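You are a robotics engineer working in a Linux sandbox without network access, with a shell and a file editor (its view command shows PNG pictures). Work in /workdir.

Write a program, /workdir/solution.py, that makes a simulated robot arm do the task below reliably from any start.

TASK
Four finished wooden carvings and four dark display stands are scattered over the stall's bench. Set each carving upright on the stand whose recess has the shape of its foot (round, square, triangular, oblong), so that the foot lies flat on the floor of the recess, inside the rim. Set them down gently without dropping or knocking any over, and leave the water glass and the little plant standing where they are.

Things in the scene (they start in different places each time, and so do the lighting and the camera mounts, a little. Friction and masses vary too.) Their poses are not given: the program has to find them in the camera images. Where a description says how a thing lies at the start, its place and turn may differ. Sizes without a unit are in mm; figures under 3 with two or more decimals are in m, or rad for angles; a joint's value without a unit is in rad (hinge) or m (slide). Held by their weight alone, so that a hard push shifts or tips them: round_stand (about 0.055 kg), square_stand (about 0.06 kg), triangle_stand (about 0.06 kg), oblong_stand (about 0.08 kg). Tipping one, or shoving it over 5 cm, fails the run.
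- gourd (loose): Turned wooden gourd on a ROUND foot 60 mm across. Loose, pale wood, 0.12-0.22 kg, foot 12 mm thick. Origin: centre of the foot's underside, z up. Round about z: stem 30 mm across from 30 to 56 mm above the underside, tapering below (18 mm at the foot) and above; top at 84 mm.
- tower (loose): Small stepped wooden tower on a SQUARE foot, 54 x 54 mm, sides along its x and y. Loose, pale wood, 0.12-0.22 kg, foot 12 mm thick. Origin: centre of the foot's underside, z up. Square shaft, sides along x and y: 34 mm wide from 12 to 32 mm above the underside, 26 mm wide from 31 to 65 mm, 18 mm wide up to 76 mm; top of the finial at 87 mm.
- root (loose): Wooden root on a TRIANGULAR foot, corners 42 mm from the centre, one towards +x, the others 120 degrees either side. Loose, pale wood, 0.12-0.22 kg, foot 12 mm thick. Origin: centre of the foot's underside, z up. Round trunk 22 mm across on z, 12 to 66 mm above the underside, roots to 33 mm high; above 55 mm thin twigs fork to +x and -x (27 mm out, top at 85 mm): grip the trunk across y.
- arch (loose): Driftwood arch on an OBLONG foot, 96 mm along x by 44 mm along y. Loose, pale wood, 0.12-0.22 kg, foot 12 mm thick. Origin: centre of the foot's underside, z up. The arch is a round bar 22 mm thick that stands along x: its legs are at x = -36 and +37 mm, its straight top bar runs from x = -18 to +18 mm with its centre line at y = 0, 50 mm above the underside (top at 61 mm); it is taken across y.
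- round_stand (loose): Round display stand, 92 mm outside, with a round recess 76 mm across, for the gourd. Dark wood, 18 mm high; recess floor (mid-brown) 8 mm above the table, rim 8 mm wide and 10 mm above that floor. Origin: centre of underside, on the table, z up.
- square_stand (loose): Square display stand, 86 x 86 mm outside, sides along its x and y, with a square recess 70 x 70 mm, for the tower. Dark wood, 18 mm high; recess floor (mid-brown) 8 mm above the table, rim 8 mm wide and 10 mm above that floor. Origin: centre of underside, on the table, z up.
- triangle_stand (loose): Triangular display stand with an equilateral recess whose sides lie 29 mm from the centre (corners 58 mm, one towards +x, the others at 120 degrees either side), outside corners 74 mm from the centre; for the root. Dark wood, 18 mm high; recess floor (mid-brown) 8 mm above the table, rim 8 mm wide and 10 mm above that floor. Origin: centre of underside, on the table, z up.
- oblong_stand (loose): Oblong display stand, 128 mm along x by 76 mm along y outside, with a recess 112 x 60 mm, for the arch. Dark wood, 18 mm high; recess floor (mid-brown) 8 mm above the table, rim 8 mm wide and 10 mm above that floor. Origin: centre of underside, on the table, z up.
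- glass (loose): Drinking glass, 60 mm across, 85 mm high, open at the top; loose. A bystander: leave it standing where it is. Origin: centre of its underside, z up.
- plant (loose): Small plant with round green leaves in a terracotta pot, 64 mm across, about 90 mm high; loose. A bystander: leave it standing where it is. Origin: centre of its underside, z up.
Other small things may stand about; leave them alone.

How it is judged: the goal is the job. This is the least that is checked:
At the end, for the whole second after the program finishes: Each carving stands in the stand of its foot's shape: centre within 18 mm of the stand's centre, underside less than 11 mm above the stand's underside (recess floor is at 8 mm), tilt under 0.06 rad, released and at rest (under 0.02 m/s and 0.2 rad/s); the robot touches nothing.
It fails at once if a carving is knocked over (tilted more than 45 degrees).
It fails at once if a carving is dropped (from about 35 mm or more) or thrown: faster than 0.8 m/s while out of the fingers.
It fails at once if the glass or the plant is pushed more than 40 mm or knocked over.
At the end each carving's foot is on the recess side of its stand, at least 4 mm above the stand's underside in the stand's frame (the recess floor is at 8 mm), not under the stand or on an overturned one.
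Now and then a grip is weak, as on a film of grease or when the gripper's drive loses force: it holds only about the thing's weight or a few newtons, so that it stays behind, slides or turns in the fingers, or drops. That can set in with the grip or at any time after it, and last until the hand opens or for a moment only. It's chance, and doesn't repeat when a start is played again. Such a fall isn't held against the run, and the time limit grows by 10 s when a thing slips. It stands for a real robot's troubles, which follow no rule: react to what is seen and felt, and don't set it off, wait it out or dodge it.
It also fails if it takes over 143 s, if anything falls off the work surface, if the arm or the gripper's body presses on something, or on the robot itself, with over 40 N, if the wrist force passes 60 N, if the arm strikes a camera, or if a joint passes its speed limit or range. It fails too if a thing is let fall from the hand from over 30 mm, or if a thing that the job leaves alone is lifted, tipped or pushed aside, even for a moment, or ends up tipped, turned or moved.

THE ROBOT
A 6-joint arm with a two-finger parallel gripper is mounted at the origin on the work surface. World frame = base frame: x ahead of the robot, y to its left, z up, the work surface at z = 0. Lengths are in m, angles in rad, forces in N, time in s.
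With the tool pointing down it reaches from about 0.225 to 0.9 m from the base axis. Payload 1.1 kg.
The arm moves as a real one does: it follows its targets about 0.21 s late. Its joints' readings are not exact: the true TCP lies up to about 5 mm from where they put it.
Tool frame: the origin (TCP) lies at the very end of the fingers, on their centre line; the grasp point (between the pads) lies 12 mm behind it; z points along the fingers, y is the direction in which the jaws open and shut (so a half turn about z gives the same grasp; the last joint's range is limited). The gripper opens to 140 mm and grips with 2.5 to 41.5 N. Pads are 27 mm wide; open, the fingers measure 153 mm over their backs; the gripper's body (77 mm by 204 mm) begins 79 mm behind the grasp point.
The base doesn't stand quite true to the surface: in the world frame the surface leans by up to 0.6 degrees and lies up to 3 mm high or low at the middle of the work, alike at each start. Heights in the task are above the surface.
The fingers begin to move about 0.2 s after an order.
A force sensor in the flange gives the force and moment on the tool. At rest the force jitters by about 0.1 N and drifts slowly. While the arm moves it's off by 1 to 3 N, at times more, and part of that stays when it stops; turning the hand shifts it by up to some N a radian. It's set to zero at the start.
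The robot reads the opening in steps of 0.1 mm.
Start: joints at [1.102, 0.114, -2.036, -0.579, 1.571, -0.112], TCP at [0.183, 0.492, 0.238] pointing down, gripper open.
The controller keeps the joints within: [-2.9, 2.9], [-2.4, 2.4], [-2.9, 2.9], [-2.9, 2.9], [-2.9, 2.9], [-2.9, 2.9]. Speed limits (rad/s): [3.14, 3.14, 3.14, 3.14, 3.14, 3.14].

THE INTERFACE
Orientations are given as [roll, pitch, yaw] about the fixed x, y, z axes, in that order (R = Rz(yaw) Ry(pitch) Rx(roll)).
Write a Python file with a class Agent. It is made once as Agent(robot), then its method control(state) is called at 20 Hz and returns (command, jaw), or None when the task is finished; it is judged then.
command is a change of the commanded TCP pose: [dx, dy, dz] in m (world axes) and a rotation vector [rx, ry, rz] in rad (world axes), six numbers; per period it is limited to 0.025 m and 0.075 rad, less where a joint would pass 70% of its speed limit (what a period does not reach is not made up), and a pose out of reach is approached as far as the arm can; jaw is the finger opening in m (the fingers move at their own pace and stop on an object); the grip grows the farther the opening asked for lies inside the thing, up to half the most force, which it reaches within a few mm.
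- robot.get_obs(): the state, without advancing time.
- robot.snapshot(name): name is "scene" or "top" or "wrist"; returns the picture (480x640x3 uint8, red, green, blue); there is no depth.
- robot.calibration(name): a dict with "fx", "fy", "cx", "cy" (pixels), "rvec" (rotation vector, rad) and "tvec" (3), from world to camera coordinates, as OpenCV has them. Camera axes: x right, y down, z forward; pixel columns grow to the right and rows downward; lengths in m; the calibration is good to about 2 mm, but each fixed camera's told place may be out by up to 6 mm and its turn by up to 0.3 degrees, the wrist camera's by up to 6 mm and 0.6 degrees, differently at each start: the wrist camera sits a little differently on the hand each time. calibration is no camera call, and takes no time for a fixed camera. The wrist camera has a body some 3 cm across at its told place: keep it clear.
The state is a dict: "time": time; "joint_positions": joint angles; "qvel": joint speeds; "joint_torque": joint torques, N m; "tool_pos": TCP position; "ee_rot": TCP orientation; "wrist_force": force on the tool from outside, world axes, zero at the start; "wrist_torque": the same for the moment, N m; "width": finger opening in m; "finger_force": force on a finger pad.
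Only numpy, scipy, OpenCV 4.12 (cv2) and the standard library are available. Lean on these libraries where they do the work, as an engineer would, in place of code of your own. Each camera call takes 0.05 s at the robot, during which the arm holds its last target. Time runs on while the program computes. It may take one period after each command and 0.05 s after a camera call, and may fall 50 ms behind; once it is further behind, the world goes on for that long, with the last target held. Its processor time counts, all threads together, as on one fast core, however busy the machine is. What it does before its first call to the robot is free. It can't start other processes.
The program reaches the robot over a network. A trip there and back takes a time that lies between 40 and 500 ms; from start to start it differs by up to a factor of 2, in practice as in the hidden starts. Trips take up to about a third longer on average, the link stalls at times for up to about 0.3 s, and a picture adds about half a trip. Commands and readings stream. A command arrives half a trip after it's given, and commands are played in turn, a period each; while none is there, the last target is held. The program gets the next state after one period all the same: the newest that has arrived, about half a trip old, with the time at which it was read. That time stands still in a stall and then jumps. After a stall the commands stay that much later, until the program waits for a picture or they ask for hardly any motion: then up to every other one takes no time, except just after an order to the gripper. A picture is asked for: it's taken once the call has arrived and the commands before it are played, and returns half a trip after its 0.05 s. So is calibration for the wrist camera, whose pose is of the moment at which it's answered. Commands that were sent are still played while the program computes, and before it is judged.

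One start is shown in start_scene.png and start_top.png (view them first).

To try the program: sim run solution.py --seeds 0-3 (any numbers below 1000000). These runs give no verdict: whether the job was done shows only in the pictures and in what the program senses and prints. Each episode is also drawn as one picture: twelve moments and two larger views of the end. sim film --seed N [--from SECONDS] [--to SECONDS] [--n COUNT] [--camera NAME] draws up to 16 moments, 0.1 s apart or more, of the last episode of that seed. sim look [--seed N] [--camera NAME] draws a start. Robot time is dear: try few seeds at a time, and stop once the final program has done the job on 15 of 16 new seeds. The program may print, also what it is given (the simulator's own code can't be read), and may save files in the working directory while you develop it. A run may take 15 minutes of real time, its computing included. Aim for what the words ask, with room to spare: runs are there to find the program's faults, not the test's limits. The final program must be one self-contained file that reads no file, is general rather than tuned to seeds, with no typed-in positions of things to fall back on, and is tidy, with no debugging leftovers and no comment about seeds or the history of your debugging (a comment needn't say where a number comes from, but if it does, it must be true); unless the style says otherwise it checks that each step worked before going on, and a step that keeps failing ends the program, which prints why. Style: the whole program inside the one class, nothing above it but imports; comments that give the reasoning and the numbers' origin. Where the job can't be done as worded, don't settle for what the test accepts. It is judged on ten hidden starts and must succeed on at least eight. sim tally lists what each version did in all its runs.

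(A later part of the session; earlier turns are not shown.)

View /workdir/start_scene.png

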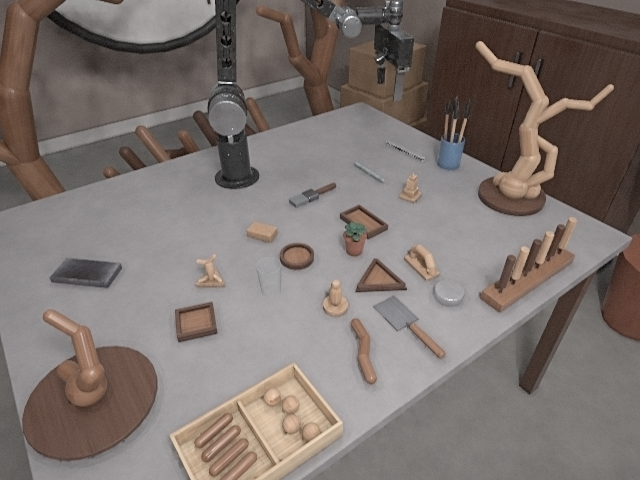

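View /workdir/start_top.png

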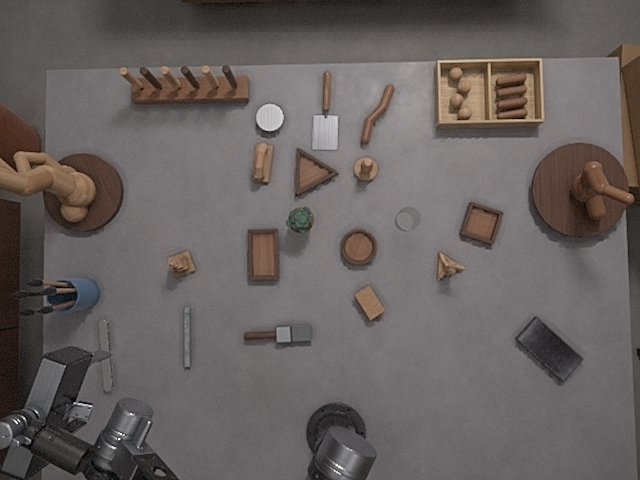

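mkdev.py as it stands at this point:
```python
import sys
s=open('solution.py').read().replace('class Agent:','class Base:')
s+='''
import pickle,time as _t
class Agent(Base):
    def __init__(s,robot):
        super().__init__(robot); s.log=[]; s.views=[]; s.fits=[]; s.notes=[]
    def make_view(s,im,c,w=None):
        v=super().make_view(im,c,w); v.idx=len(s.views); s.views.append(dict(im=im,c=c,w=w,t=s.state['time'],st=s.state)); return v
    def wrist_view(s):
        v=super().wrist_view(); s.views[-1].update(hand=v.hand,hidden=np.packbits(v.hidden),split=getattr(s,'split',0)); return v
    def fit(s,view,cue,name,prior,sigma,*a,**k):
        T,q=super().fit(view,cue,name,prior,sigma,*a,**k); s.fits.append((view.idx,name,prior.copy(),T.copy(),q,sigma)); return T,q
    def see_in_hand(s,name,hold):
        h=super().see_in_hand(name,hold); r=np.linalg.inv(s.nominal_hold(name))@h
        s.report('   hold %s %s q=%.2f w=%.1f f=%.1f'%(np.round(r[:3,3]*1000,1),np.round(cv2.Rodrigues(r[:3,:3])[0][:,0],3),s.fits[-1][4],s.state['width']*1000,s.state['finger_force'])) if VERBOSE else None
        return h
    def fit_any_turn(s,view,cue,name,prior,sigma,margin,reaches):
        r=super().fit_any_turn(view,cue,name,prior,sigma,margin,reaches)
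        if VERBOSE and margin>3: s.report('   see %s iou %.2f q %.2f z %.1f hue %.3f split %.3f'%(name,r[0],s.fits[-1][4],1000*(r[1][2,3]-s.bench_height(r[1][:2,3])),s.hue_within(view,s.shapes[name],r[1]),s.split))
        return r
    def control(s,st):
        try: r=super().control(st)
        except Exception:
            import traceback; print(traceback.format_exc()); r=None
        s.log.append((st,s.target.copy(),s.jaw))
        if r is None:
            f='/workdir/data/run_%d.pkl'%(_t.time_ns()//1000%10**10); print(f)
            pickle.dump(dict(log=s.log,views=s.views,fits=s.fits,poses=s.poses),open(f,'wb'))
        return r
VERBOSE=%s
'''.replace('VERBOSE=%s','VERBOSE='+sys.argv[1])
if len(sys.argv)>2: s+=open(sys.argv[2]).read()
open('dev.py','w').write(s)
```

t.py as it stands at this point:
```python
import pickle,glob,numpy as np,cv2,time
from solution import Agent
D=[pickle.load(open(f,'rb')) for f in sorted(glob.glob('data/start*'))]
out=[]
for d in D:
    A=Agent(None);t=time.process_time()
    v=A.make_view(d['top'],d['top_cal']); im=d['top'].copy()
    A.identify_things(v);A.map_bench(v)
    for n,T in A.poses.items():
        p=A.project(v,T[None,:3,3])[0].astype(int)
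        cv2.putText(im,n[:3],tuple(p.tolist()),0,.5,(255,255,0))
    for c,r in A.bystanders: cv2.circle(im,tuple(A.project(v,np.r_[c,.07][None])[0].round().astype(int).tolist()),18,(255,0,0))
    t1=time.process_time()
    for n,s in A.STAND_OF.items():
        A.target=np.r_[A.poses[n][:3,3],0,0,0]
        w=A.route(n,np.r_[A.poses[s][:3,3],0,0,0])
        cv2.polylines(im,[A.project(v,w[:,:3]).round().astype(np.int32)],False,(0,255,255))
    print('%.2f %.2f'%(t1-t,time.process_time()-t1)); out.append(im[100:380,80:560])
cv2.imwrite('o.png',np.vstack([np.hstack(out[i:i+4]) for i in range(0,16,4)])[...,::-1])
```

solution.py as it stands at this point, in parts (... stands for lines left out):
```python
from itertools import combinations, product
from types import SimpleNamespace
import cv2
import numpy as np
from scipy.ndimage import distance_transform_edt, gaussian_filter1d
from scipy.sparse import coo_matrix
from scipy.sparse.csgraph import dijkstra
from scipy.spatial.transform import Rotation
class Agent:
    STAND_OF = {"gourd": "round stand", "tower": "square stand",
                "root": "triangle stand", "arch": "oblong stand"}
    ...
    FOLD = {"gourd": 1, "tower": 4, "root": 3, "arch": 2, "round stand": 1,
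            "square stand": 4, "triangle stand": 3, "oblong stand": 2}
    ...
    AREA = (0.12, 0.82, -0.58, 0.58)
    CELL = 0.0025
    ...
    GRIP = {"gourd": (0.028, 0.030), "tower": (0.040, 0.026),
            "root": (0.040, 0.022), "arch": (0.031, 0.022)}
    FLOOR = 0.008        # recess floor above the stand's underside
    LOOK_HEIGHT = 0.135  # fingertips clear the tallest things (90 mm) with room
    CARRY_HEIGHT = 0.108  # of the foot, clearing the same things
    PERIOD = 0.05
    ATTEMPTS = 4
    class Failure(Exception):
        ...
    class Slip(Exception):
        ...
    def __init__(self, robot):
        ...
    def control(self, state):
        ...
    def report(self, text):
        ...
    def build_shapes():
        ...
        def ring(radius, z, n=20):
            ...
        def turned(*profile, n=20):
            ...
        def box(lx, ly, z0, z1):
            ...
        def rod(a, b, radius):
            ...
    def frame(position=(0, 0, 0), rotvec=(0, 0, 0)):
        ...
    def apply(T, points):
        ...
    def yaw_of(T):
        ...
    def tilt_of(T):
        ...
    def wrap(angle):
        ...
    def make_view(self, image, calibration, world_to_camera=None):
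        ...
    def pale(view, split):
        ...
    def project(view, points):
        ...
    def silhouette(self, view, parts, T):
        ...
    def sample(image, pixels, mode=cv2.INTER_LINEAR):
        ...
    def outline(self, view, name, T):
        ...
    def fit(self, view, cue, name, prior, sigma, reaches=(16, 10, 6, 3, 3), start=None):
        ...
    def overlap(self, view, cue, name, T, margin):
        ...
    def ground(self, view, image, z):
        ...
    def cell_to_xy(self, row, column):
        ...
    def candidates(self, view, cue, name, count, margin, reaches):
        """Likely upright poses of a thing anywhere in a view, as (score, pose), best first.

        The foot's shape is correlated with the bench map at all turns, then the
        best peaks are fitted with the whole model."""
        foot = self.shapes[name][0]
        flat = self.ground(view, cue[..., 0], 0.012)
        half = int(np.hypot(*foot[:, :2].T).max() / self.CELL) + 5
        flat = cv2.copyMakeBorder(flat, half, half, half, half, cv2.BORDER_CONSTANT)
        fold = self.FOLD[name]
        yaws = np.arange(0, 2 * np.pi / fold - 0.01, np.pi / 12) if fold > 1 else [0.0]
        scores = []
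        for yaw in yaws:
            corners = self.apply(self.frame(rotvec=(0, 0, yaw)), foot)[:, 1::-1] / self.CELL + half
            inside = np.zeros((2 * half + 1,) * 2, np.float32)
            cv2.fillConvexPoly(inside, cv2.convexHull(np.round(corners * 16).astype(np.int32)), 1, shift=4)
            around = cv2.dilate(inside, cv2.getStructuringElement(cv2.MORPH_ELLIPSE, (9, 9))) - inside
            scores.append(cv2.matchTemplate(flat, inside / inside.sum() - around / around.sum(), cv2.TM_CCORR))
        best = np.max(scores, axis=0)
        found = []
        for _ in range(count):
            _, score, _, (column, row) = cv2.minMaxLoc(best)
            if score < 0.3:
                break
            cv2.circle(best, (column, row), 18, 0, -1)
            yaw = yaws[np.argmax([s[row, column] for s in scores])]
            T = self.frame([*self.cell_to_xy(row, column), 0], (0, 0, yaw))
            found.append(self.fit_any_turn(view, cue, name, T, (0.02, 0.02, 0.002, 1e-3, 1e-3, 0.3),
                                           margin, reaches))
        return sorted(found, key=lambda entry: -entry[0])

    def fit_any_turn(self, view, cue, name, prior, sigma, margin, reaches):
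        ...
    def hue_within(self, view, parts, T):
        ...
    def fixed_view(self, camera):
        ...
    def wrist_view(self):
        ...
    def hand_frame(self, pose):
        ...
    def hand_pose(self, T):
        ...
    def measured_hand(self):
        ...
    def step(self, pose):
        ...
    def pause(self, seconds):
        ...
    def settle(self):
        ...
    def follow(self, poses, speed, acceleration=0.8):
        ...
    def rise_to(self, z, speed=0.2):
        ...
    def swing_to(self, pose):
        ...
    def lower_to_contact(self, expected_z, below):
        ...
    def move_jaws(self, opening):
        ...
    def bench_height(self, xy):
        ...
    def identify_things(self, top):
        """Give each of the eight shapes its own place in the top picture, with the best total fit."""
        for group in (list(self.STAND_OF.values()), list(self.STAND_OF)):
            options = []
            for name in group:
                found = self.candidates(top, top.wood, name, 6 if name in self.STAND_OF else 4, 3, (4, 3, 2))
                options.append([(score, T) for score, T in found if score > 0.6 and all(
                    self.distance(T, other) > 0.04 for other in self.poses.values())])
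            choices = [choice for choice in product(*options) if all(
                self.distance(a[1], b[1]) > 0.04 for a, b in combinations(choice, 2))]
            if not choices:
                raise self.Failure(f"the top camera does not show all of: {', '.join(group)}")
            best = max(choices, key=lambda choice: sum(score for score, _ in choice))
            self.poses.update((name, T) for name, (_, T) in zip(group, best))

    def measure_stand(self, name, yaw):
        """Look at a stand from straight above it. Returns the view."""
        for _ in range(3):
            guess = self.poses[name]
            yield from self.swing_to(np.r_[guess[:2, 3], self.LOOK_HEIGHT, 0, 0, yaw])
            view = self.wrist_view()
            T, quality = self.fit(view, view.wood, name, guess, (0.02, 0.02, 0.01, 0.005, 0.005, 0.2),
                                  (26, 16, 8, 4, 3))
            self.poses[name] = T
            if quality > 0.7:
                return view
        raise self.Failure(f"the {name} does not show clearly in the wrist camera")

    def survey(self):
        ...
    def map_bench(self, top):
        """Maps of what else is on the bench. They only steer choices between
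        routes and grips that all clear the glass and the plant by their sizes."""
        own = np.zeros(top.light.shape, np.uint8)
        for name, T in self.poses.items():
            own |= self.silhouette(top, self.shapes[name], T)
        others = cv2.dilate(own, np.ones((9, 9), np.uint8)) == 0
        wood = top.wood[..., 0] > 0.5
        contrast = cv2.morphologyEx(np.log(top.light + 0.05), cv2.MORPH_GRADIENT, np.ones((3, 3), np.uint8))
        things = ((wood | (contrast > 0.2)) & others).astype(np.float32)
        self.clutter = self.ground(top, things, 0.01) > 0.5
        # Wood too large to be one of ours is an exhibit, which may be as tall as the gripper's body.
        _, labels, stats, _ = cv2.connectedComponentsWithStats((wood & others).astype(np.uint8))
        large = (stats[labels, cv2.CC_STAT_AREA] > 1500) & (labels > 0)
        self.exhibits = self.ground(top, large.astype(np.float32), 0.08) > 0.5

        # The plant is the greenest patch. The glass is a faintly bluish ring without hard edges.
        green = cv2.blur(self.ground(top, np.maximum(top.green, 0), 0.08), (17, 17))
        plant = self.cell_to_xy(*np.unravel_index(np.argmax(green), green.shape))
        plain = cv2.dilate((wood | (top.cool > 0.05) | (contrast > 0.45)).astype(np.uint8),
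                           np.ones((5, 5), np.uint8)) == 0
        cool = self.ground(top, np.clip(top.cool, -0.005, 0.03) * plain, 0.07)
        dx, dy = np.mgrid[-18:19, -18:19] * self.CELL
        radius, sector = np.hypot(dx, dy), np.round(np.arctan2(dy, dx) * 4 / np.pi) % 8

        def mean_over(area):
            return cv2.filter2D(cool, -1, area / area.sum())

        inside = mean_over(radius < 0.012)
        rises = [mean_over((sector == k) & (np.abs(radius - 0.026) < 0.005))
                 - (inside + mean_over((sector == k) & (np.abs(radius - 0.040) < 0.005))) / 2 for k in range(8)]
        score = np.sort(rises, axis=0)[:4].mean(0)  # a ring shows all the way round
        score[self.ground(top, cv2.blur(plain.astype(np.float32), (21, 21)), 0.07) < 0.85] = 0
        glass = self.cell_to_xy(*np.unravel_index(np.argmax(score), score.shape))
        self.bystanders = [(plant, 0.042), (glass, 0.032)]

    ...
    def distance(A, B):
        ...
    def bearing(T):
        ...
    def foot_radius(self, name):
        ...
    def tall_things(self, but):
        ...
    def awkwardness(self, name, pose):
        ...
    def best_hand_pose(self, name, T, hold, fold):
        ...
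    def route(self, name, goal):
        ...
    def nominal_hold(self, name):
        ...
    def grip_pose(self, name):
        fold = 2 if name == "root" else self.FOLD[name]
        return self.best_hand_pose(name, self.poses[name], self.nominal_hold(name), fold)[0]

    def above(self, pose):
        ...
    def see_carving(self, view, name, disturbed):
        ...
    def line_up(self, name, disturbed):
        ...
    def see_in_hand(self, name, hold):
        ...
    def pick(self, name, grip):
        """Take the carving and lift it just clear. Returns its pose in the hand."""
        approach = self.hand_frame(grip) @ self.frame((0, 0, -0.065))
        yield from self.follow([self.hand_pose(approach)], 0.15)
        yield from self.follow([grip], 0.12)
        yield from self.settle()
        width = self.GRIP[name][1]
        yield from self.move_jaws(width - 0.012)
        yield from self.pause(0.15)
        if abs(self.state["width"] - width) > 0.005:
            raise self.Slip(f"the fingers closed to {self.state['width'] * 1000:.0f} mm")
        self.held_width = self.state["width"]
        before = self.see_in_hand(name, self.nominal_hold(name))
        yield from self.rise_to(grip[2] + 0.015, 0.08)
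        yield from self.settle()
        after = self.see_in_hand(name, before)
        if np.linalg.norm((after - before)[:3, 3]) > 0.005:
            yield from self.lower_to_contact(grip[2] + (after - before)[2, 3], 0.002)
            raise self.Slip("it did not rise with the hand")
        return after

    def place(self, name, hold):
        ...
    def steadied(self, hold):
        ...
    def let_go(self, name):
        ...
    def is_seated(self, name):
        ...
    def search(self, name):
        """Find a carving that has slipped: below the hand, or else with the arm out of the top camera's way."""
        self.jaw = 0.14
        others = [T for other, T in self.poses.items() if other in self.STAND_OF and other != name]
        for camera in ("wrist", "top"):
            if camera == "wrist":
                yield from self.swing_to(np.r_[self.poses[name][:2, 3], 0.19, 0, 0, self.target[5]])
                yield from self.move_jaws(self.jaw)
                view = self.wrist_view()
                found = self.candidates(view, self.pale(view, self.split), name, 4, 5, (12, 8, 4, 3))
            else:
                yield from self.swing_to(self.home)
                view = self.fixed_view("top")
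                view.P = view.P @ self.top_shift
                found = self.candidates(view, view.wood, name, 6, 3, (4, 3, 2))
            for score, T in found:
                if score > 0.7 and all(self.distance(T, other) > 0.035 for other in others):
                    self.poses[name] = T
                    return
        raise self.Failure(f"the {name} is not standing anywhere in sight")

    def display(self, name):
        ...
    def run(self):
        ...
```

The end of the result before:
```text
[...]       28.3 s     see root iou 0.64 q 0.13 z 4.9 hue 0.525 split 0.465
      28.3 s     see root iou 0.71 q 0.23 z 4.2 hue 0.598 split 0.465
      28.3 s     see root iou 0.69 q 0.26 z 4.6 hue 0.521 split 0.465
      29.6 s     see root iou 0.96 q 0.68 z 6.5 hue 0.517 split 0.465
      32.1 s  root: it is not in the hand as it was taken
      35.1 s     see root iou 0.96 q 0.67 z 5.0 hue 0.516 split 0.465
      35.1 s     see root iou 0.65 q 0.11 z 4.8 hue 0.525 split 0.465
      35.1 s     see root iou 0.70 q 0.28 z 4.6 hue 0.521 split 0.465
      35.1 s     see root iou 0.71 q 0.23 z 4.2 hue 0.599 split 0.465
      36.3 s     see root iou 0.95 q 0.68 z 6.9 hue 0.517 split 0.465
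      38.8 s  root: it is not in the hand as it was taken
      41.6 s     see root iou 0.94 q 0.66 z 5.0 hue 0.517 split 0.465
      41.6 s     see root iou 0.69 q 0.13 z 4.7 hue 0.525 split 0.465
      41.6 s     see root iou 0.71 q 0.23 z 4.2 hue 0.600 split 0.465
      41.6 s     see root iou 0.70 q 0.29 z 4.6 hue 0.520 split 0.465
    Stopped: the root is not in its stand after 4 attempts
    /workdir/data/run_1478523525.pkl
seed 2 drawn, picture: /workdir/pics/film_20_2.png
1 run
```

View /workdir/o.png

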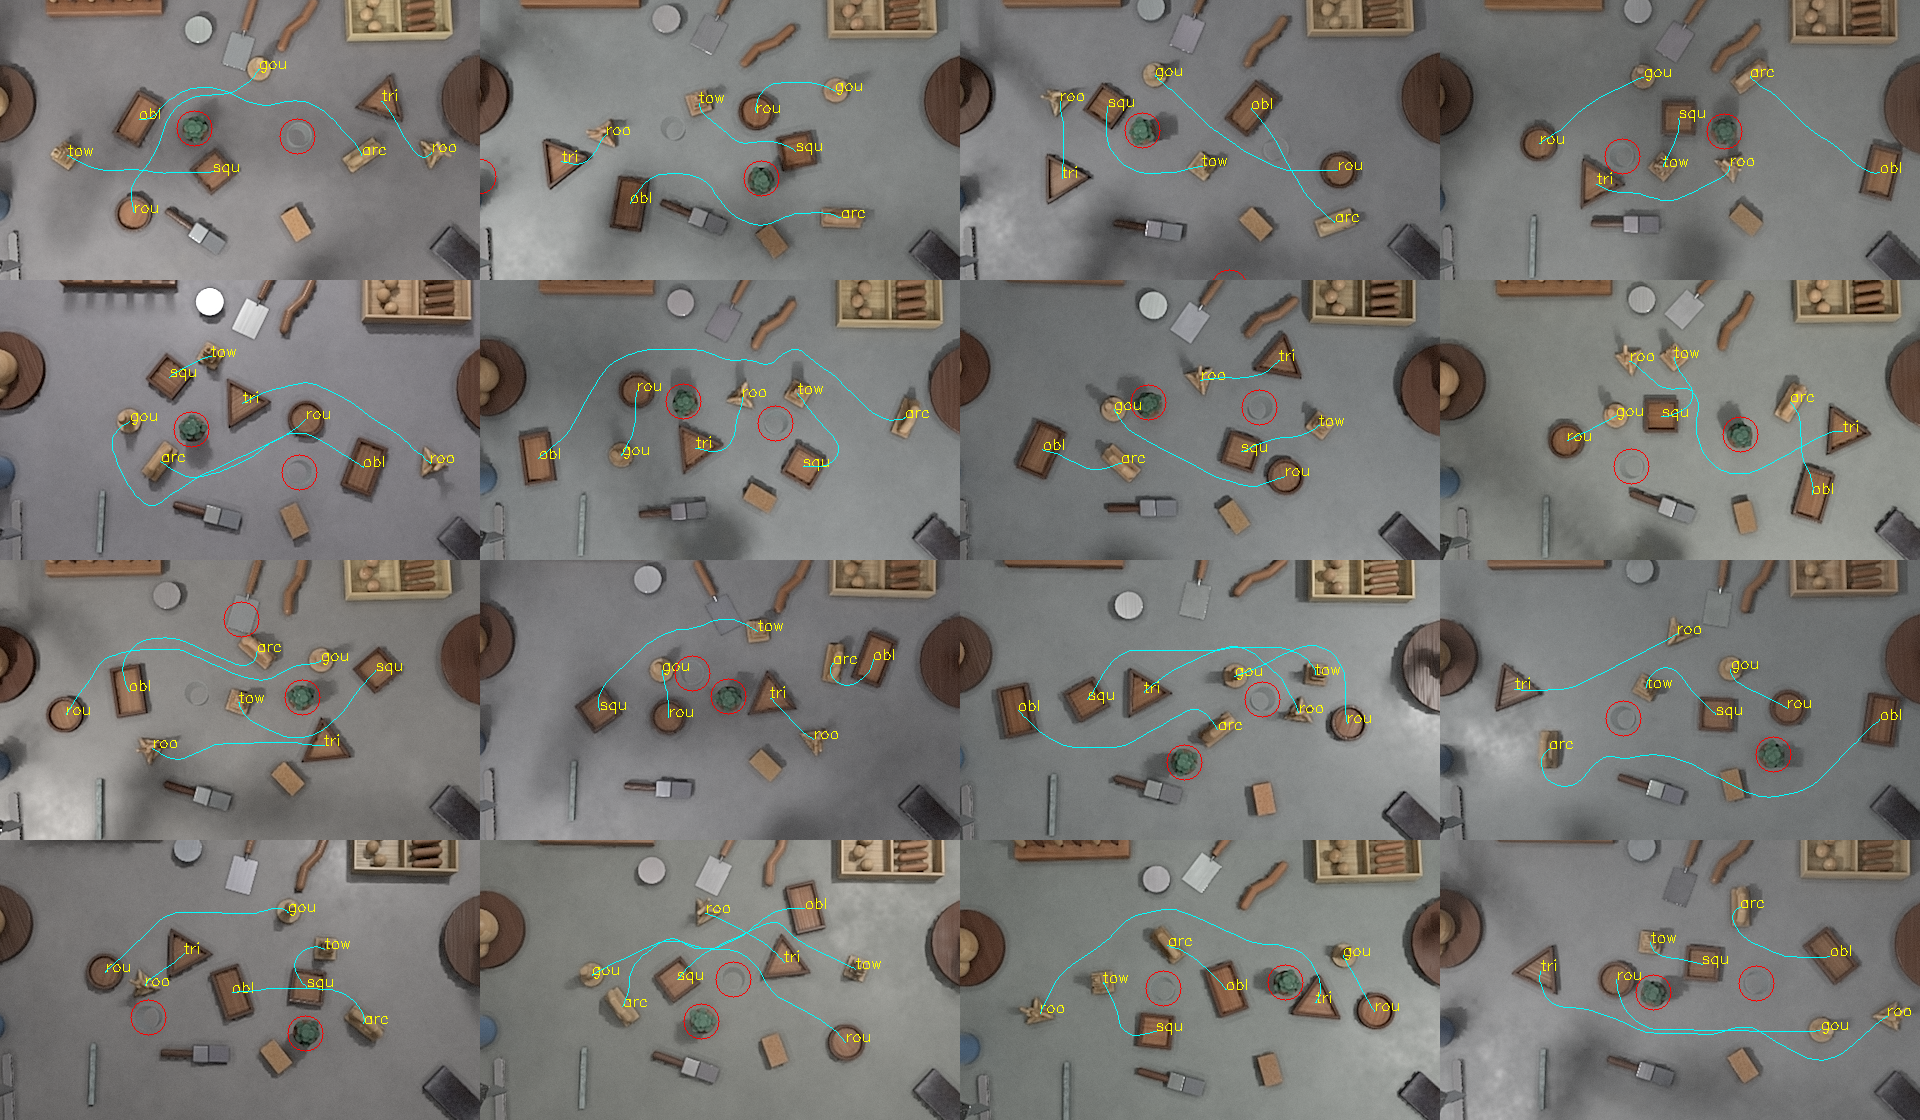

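```bash
cd /workdir; cat > show.py <<'E'
import pickle,sys,glob,numpy as np,cv2
from solution import Agent
A=Agent(None)
d=pickle.load(open(sys.argv[1],'rb'))
t0,t1=(float(sys.argv[2]),float(sys.argv[3])) if len(sys.argv)>2 else (0,999)
out=[]
for i,x in enumerate(d['views']):
    if not t0<=x['t']<=t1: continue
    v=A.make_view(x['im'],x['c'],x['w']); im=x['im'].copy()
    if 'hidden' in x:
        v.hidden=np.unpackbits(x['hidden']).reshape(480,640)
        cv2.drawContours(im,cv2.findContours(v.hidden,cv2.RETR_LIST,1)[0],-1,(0,0,255))
    best={}
    for j,n,p,T,q,s in d['fits']:
        if j==i and q>=best.get(n,(0,-1))[1]: best[n]=(T,q)
    txt='%d t=%.1f'%(i,x['t'])
    for n,(T,q) in best.items():
        o=A.outline(v,n,T)[0]; txt+=' %s %.2f'%(n[:3],q)
        for p in A.project(v,A.apply(T,o)).round().astype(int): cv2.circle(im,tuple(p.tolist()),0,(255,0,0),-1)
    if len(sys.argv)<5: im=im[110:470,170:510].copy()
    cv2.putText(im,txt,(5,15),0,.5,(255,255,0)); out.append(im)
n=6 if len(sys.argv)<5 else 3
while len(out)%n: out.append(out[0]*0)
cv2.imwrite('o.png',np.vstack([np.hstack(out[i:i+n]) for i in range(0,len(out),n)])[...,::-1])
E
python3 show.py data/run_1478523525.pkl 0 26 full
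```

View /workdir/o.png

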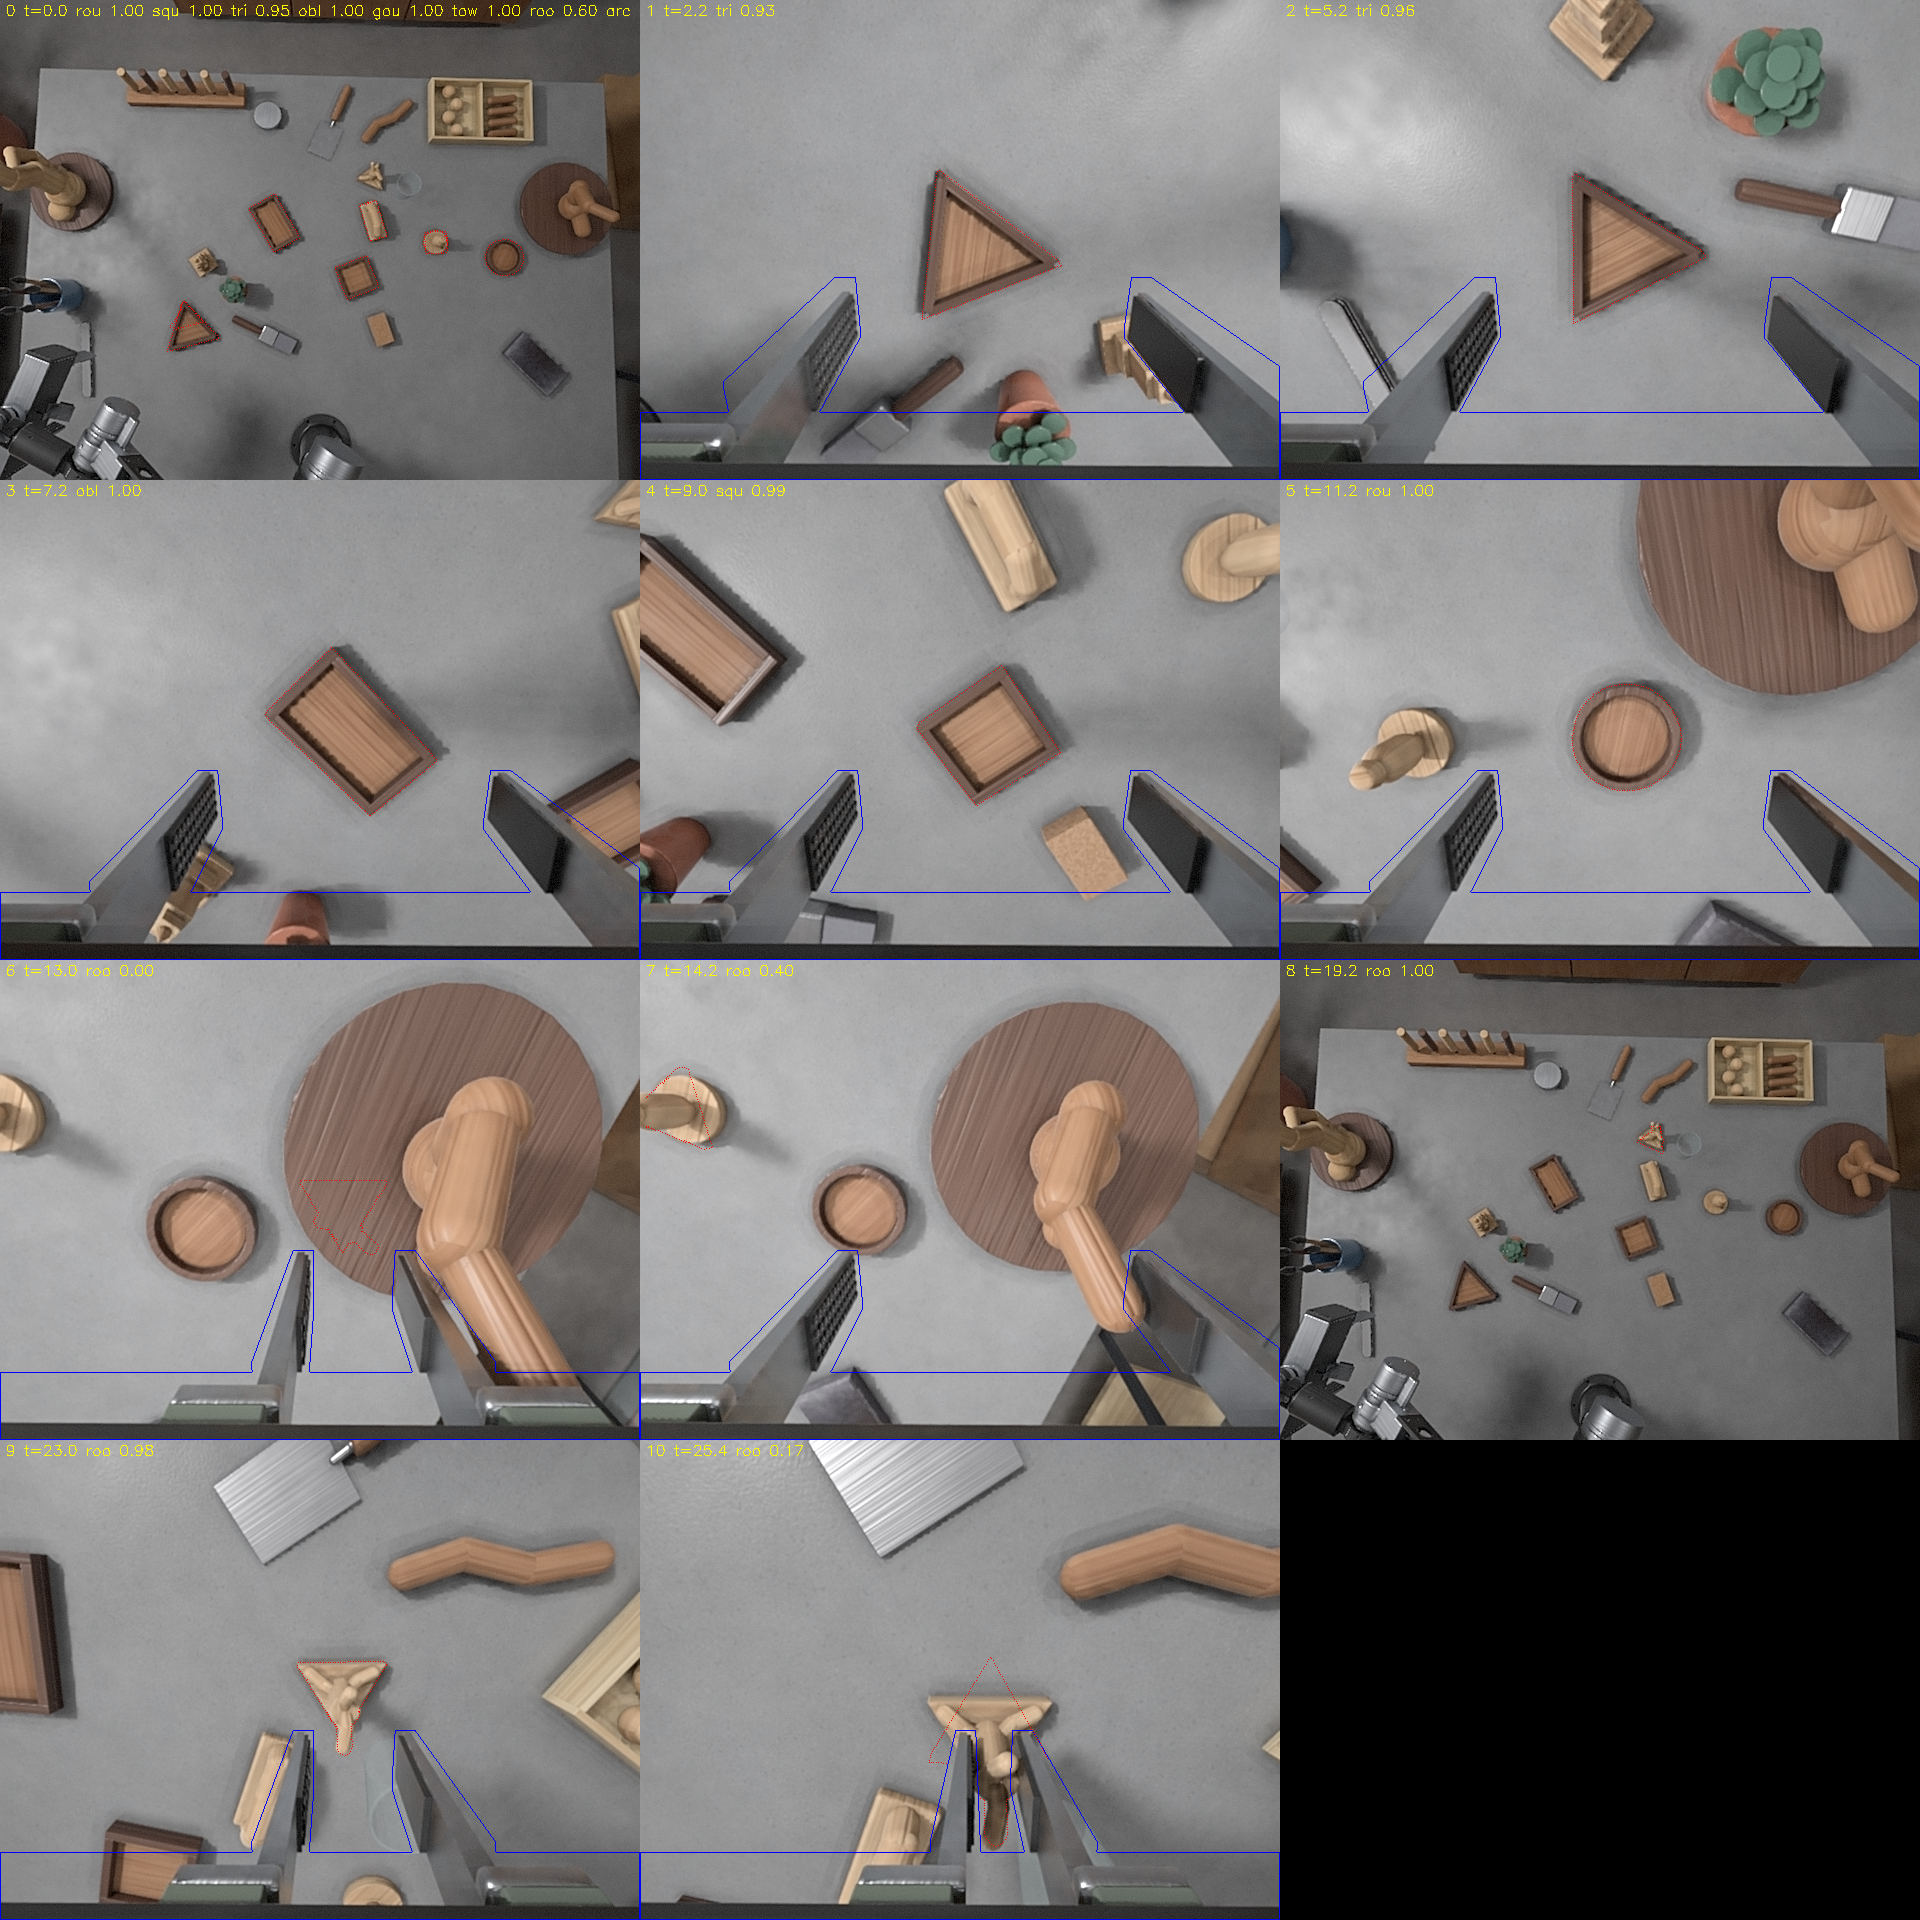

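```bash
cd /workdir; cat > t3.py <<'E'
import pickle,numpy as np,cv2
from solution import Agent
A=Agent(None)
d=pickle.load(open('data/run_1478523525.pkl','rb'));x=d['views'][0]
v=A.make_view(x['im'],x['c'])
for s,T in A.candidates(v,v.wood,'root',10,3,(4,3,2)): print(round(s,2),T[:3,3].round(3))
print([ (T[:3,3].round(3),q) for j,n,p,T,q,s in d['fits'] if j==0 and n=='root'])
cv2.imwrite('o.png',cv2.resize(v.wood[...,0]*255,None,fx=2,fy=2))
E
python3 t3.py
```

View /workdir/o.png

```text
0.85 [ 0.683 -0.123  0.   ]
0.73 [0.451 0.295 0.   ]
0.73 [0.275 0.302 0.   ]
0.7 [0.315 0.342 0.   ]
0.66 [ 0.261  0.356 -0.   ]
0.62 [ 0.539 -0.565  0.   ]
0.61 [ 0.679 -0.562  0.   ]
0.58 [ 0.794 -0.292 -0.   ]
0.58 [ 0.794 -0.517 -0.   ]
0.56 [ 0.805 -0.11   0.   ]
[(array([ 0.539, -0.565,  0.   ]), np.float64(0.24489795918367346)), (array([ 0.539, -0.565,  0.   ]), np.float64(0.24)), (array([ 0.539, -0.565,  0.   ]), np.float64(0.24489795918367346)), (array([ 0.679, -0.562,  0.   ]), np.float64(0.25)), (array([ 0.682, -0.564,  0.   ]), np.float64(0.2830188679245283)), (array([ 0.679, -0.56 , -0.   ]), np.float64(0.3076923076923077)), (array([ 0.799, -0.523,  0.   ]), np.float64(0.2692307692307692)), (array([ 0.794, -0.517, -0.   ]), np.float64(0.2962962962962963)), (array([ 0.799, -0.522,  0.   ]), np.float64(0.32142857142857145)), (array([ 0.807, -0.111,  0.   ]), np.float64(0.4)), (array([ 0.808, -0.111,  0.   ]), np.float64(0.3829787234042553)), (array([ 0.805, -0.11 ,  0.   ]), np.float64(0.4888888888888889)), (array([0.315, 0.342, 0.   ]), np.float64(0.5869565217391305)), (array([0.315, 0.342, 0.   ]), np.float64(0.5952380952380952)), (array([0.315, 0.343, 0.   ]), np.float64(0.56)), (array([ 0.792, -0.293, -0.   ]), np.float64(0.21568627450980393)), (array([ 0.794, -0.293, -0.   ]), np.float64(0.22)), (array([ 0.794, -0.292, -0.   ]), np.float64(0.22916666666666666))]
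[ WARN:0@1.113] global loadsave.cpp:1063 imwrite_ Unsupported depth image for selected encoder is fallbacked to CV_8U.
```

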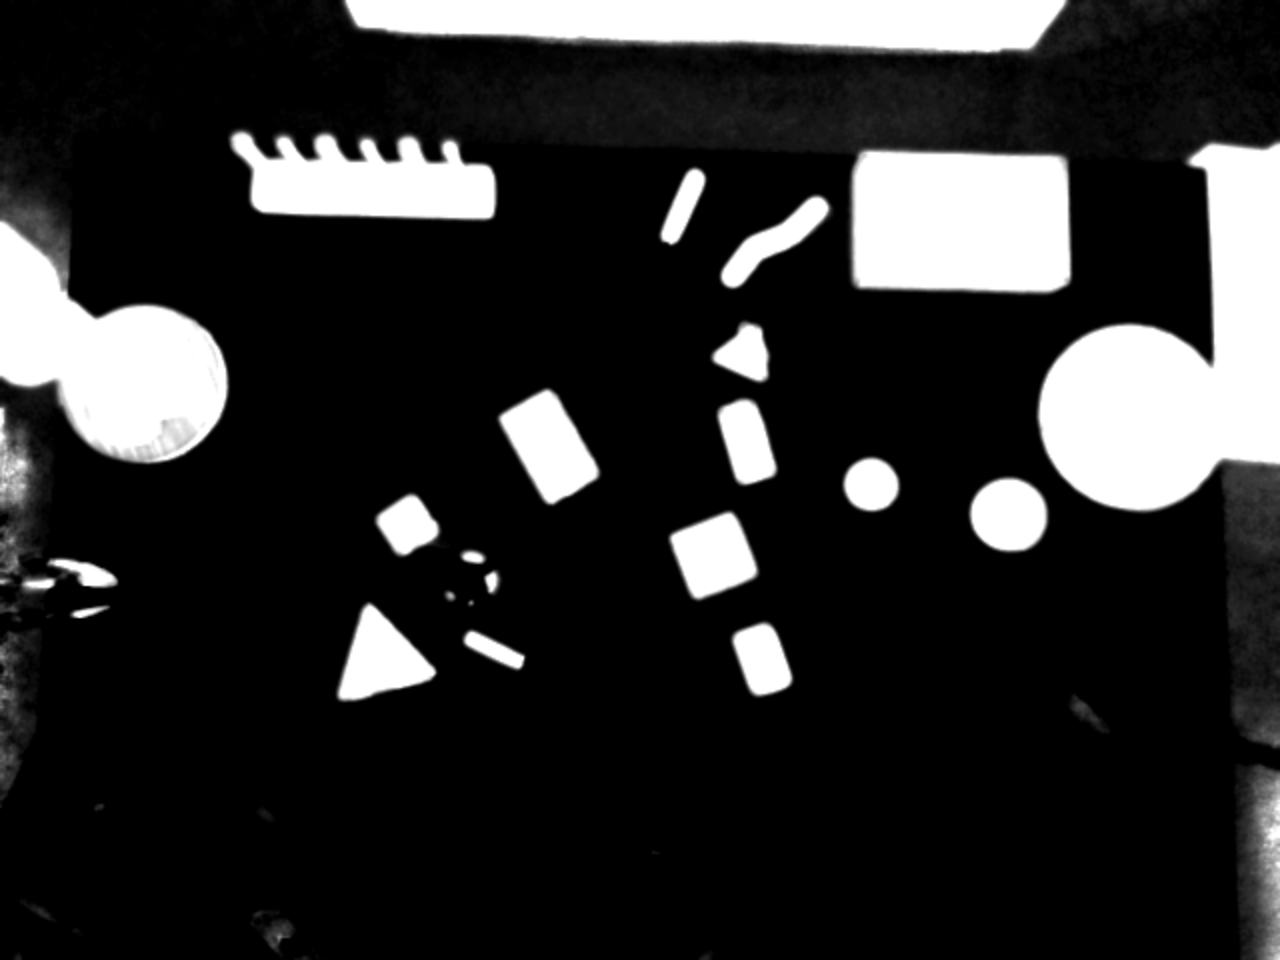

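```bash
cd /workdir; python3 - <<'E'
s=open('solution.py').read()
def rep(a,b):
    global s
    assert s.count(a)==1,(a,s.count(a)); s=s.replace(a,b)
rep("half, half, half, half, cv2.BORDER_CONSTANT)","half, half, half, half, cv2.BORDER_REPLICATE)")
rep("/ self.CELL) + 5","/ self.CELL) + 6")
rep("around = cv2.dilate(inside, cv2.getStructuringElement(cv2.MORPH_ELLIPSE, (9, 9))) - inside",
"""grown = [cv2.dilate(inside, cv2.getStructuringElement(cv2.MORPH_ELLIPSE, (k, k))) for k in (3, 11)]
            around = grown[1] - grown[0]""")
a=s.index("        for group in (list(self.STAND_OF.values())"); b=s.index("    def measure_stand")
s=s[:a]+'''        stands = list(self.STAND_OF.values())
        self.assign(top, top.wood, stands)
        # The light's colour shifts all hues alike; the carvings' lies about 0.11 above the stands'.
        self.top_split = 0.04 + float(np.median(
            [self.hue_within(top, self.shapes[name], self.poses[name]) for name in stands]))
        self.assign(top, self.pale(top, self.top_split), list(self.STAND_OF))

    def assign(self, view, cue, names):
        """Give each shape its own place in the picture, with the best total fit."""
        options = [[entry for entry in self.candidates(view, cue, name, 7, 3, (4, 3, 2)) if entry[0] > 0.68][:4]
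                   for name in names]
        choices = [choice for choice in product(*options) if all(
            self.distance(a[1], b[1]) > 0.05 for a, b in combinations(choice, 2))]
        if not choices:
            raise self.Failure(f"the top camera does not show all of: {', '.join(names)}")
        best = max(choices, key=lambda choice: sum(score for score, _ in choice))
        self.poses.update((name, T) for name, (_, T) in zip(names, best))

'''+s[b:]
rep('"""Give each of the eight shapes its own place in the top picture, with the best total fit."""','"""Find the four stands, then the four carvings, in the top picture."""')
rep("found = self.candidates(view, view.wood, name, 6, 3, (4, 3, 2))","found = self.candidates(view, self.pale(view, self.top_split), name, 7, 3, (4, 3, 2))")
rep('''        glass = self.cell_to_xy(*np.unravel_index(np.argmax(score), score.shape))
        self.bystanders = [(plant, 0.042), (glass, 0.032)]
''','''        xy = np.moveaxis(np.indices(score.shape), 0, -1) * self.CELL + self.cell_to_xy(0, 0)
        score[np.abs(np.linalg.norm(xy, axis=2) - 0.52) > 0.22] = 0
        self.bystanders = [(plant, 0.042)]
        # Steel can look like that too, so a close runner-up is avoided as well.
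        enough = 0.6 * score.max()
        for _ in range(2):
            _, peak, _, (column, row) = cv2.minMaxLoc(score)
            if peak > enough:
                self.bystanders.append((xy[row, column], 0.032))
            cv2.circle(score, (column, row), 20, 0, -1)
''')
rep('''        fold = 2 if name == "root" else self.FOLD[name]
        return self.best_hand_pose(name, self.poses[name], self.nominal_hold(name), fold)[0]
''','''        """The best of the equal grips. A fully symmetric model is turned to match it."""
        fold = 2 if name == "root" else self.FOLD[name]
        pose, turn = self.best_hand_pose(name, self.poses[name], self.nominal_hold(name), fold)
        if name in ("gourd", "tower"):
            self.poses[name] = turn
        return pose
''')
rep("before = self.see_in_hand(name, self.nominal_hold(name))","before = self.see_in_hand(name, np.linalg.inv(self.hand_frame(grip)) @ self.poses[name])")
open('solution.py','w').write(s)
s=open('mkdev.py').read()
s=s.replace("r=np.linalg.inv(s.nominal_hold(name))@h","r=np.linalg.inv(s.nominal_hold(name))@h; r=r@s.frame(rotvec=(0,0,np.pi*(r[0,0]<0)))")
open('mkdev.py','w').write(s)
s=open('t.py').read()
s=s.replace("A.identify_things(v);","A.identify_things(v);print([[round(float(c[0]),2) for c in A.candidates(v,A.pale(v,A.top_split),n,7,3,(4,3,2))[:2]] for n in A.STAND_OF]);")
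s=s.replace("out=[]","D[0]={'top':(x:=pickle.load(open('data/run_1478523525.pkl','rb'))['views'][0])['im'],'top_cal':x['c']}\nout=[]")
open('t.py','w').write(s)
E
python3 t.py | grep '\['; cp o.png o1.png; python3 mkdev.py 1; sim run dev.py --seeds 2
```

View /workdir/o1.png

```text
[[0.9, 0.86], [0.92, 0.84], [0.86, 0.73], [0.88, 0.78]]
[[0.96, 0.85], [0.92, 0.86], [0.89, 0.73], [0.94, 0.79]]
[[0.96, 0.87], [0.91, 0.83], [0.91, 0.72], [0.95, 0.77]]
[[0.98, 0.83], [0.87, 0.83], [0.88, 0.71], [0.9, 0.76]]
[[0.96, 0.86], [0.96, 0.84], [0.89, 0.72], [0.95, 0.77]]
[[0.96, 0.85], [0.93, 0.84], [0.9, 0.72], [0.96, 0.79]]
[[0.91, 0.86], [0.93, 0.83], [0.88, 0.71], [0.92, 0.78]]
[[0.94, 0.88], [0.89, 0.84], [0.85, 0.71], [0.92, 0.78]]
[[0.95, 0.85], [0.91, 0.82], [0.89, 0.72], [0.92, 0.77]]
[[0.96, 0.88], [0.94, 0.82], [0.89, 0.72], [0.92, 0.78]]
[[0.97, 0.86], [0.91, 0.83], [0.88, 0.72], [0.94, 0.76]]
[[0.95, 0.87], [0.95, 0.83], [0.93, 0.72], [0.9, 0.77]]
[[0.91, 0.87], [0.88, 0.82], [0.86, 0.73], [0.94, 0.76]]
[[0.96, 0.83], [0.82, 0.8], [0.86, 0.73], [0.92, 0.76]]
[[0.95, 0.86], [0.95, 0.84], [0.89, 0.73], [0.94, 0.77]]
[[0.96, 0.86], [0.92, 0.83], [0.91, 0.72], [0.96, 0.75]]
seed 2: ran (66.03 s, 0.56 s of it while the program computed)
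  peaks (forces smoothed over 0.04 s; joint_speed as a share of its limit): {'wrist_N': 14.78, 'joint_speed': 0.51}
  printed:
      11.5 s  found all four pairs; wrist camera corrected by [-6.9  0.5] mm
      13.1 s     see gourd iou 0.96 q 0.85 z 0.4 hue 0.508 split 0.465
      15.7 s     hold [1.4 0.1 4.3] [-0.003 -0.017 -0.   ] q=0.89 w=29.4 f=20.7
      16.6 s     hold [1.7 0.1 4.1] [-0.006 -0.024 -0.001] q=0.90 w=29.4 f=20.7
      19.3 s     hold [-0.   0.3  4. ] [-0.    -0.007 -0.   ] q=0.94 w=29.4 f=20.7
      20.6 s     hold [0.4 0.2 4.4] [-0.    -0.009 -0.   ] q=0.95 w=29.4 f=20.8
      21.8 s  gourd: contact 7.7
      23.6 s     see gourd iou 0.89 q 1.00 z 10.9 hue 0.505 split 0.465
      23.6 s  gourd: 4.4 mm from the rim, lean 0.016 rad
      25.6 s     see arch iou 0.95 q 0.88 z 0.4 hue 0.524 split 0.465
      28.1 s     hold [-0.2  0.6  2.3] [ 0.005 -0.013 -0.006] q=1.00 w=21.0 f=20.6
      29.0 s     hold [-0.2  0.6  2.1] [ 0.011 -0.018 -0.006] q=1.00 w=21.0 f=20.7
      32.0 s     hold [-0.6  0.6  1.4] [ 0.012 -0.011 -0.008] q=0.99 w=21.0 f=20.7
      33.4 s     hold [-0.7  0.6  1.2] [ 0.02   0.003 -0.007] q=0.98 w=21.0 f=20.7
      35.0 s  arch: contact 1.3
      36.8 s     see arch iou 0.95 q 0.99 z 10.6 hue 0.524 split 0.465
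      36.8 s  arch: 6.9 mm from the rim, lean 0.056 rad
      38.7 s     see tower iou 0.95 q 0.98 z 0.1 hue 0.508 split 0.465
      41.1 s     hold [-0.8  0.3  1.4] [ 0.009  0.033 -0.002] q=0.98 w=25.9 f=20.7
      42.0 s     hold [-0.7  0.4  1.4] [ 0.016  0.033 -0.003] q=0.98 w=25.9 f=20.7
      45.8 s     hold [-1.   0.3  0.9] [ 0.014  0.028 -0.006] q=0.92 w=25.9 f=20.7
      47.2 s     hold [-1.2  0.7  0.2] [0.016 0.031 0.   ] q=0.97 w=25.9 f=20.7
      48.6 s  tower: contact 1.6
      50.4 s     see tower iou 0.92 q 0.94 z 8.9 hue 0.504 split 0.465
      50.4 s  tower: 6.9 mm from the rim, lean 0.017 rad
      52.3 s     see root iou 0.96 q 0.68 z 0.2 hue 0.517 split 0.465
      54.7 s     hold [0.2 0.2 2.2] [-0.009  0.004  0.009] q=0.83 w=21.5 f=20.7
      55.5 s     hold [0.4 0.2 2.4] [-0.008  0.008  0.01 ] q=0.84 w=21.5 f=20.7
      60.2 s     hold [0.  0.  1.5] [-0.008  0.021  0.009] q=0.83 w=21.5 f=20.7
      61.6 s     hold [-0.   0.2  1.2] [-0.009  0.027  0.009] q=0.84 w=21.5 f=20.7
      62.7 s  root: contact 5.5
      64.7 s     see root iou 0.94 q 0.68 z 14.4 hue 0.515 split 0.465
      64.7 s  root: 6.2 mm from the rim, lean 0.027 rad
      64.7 s  all four carvings stand in their stands
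    /workdir/data/run_1712214605.pkl
seed 2 drawn, picture: /workdir/pics/film_21_2.png
1 run
```

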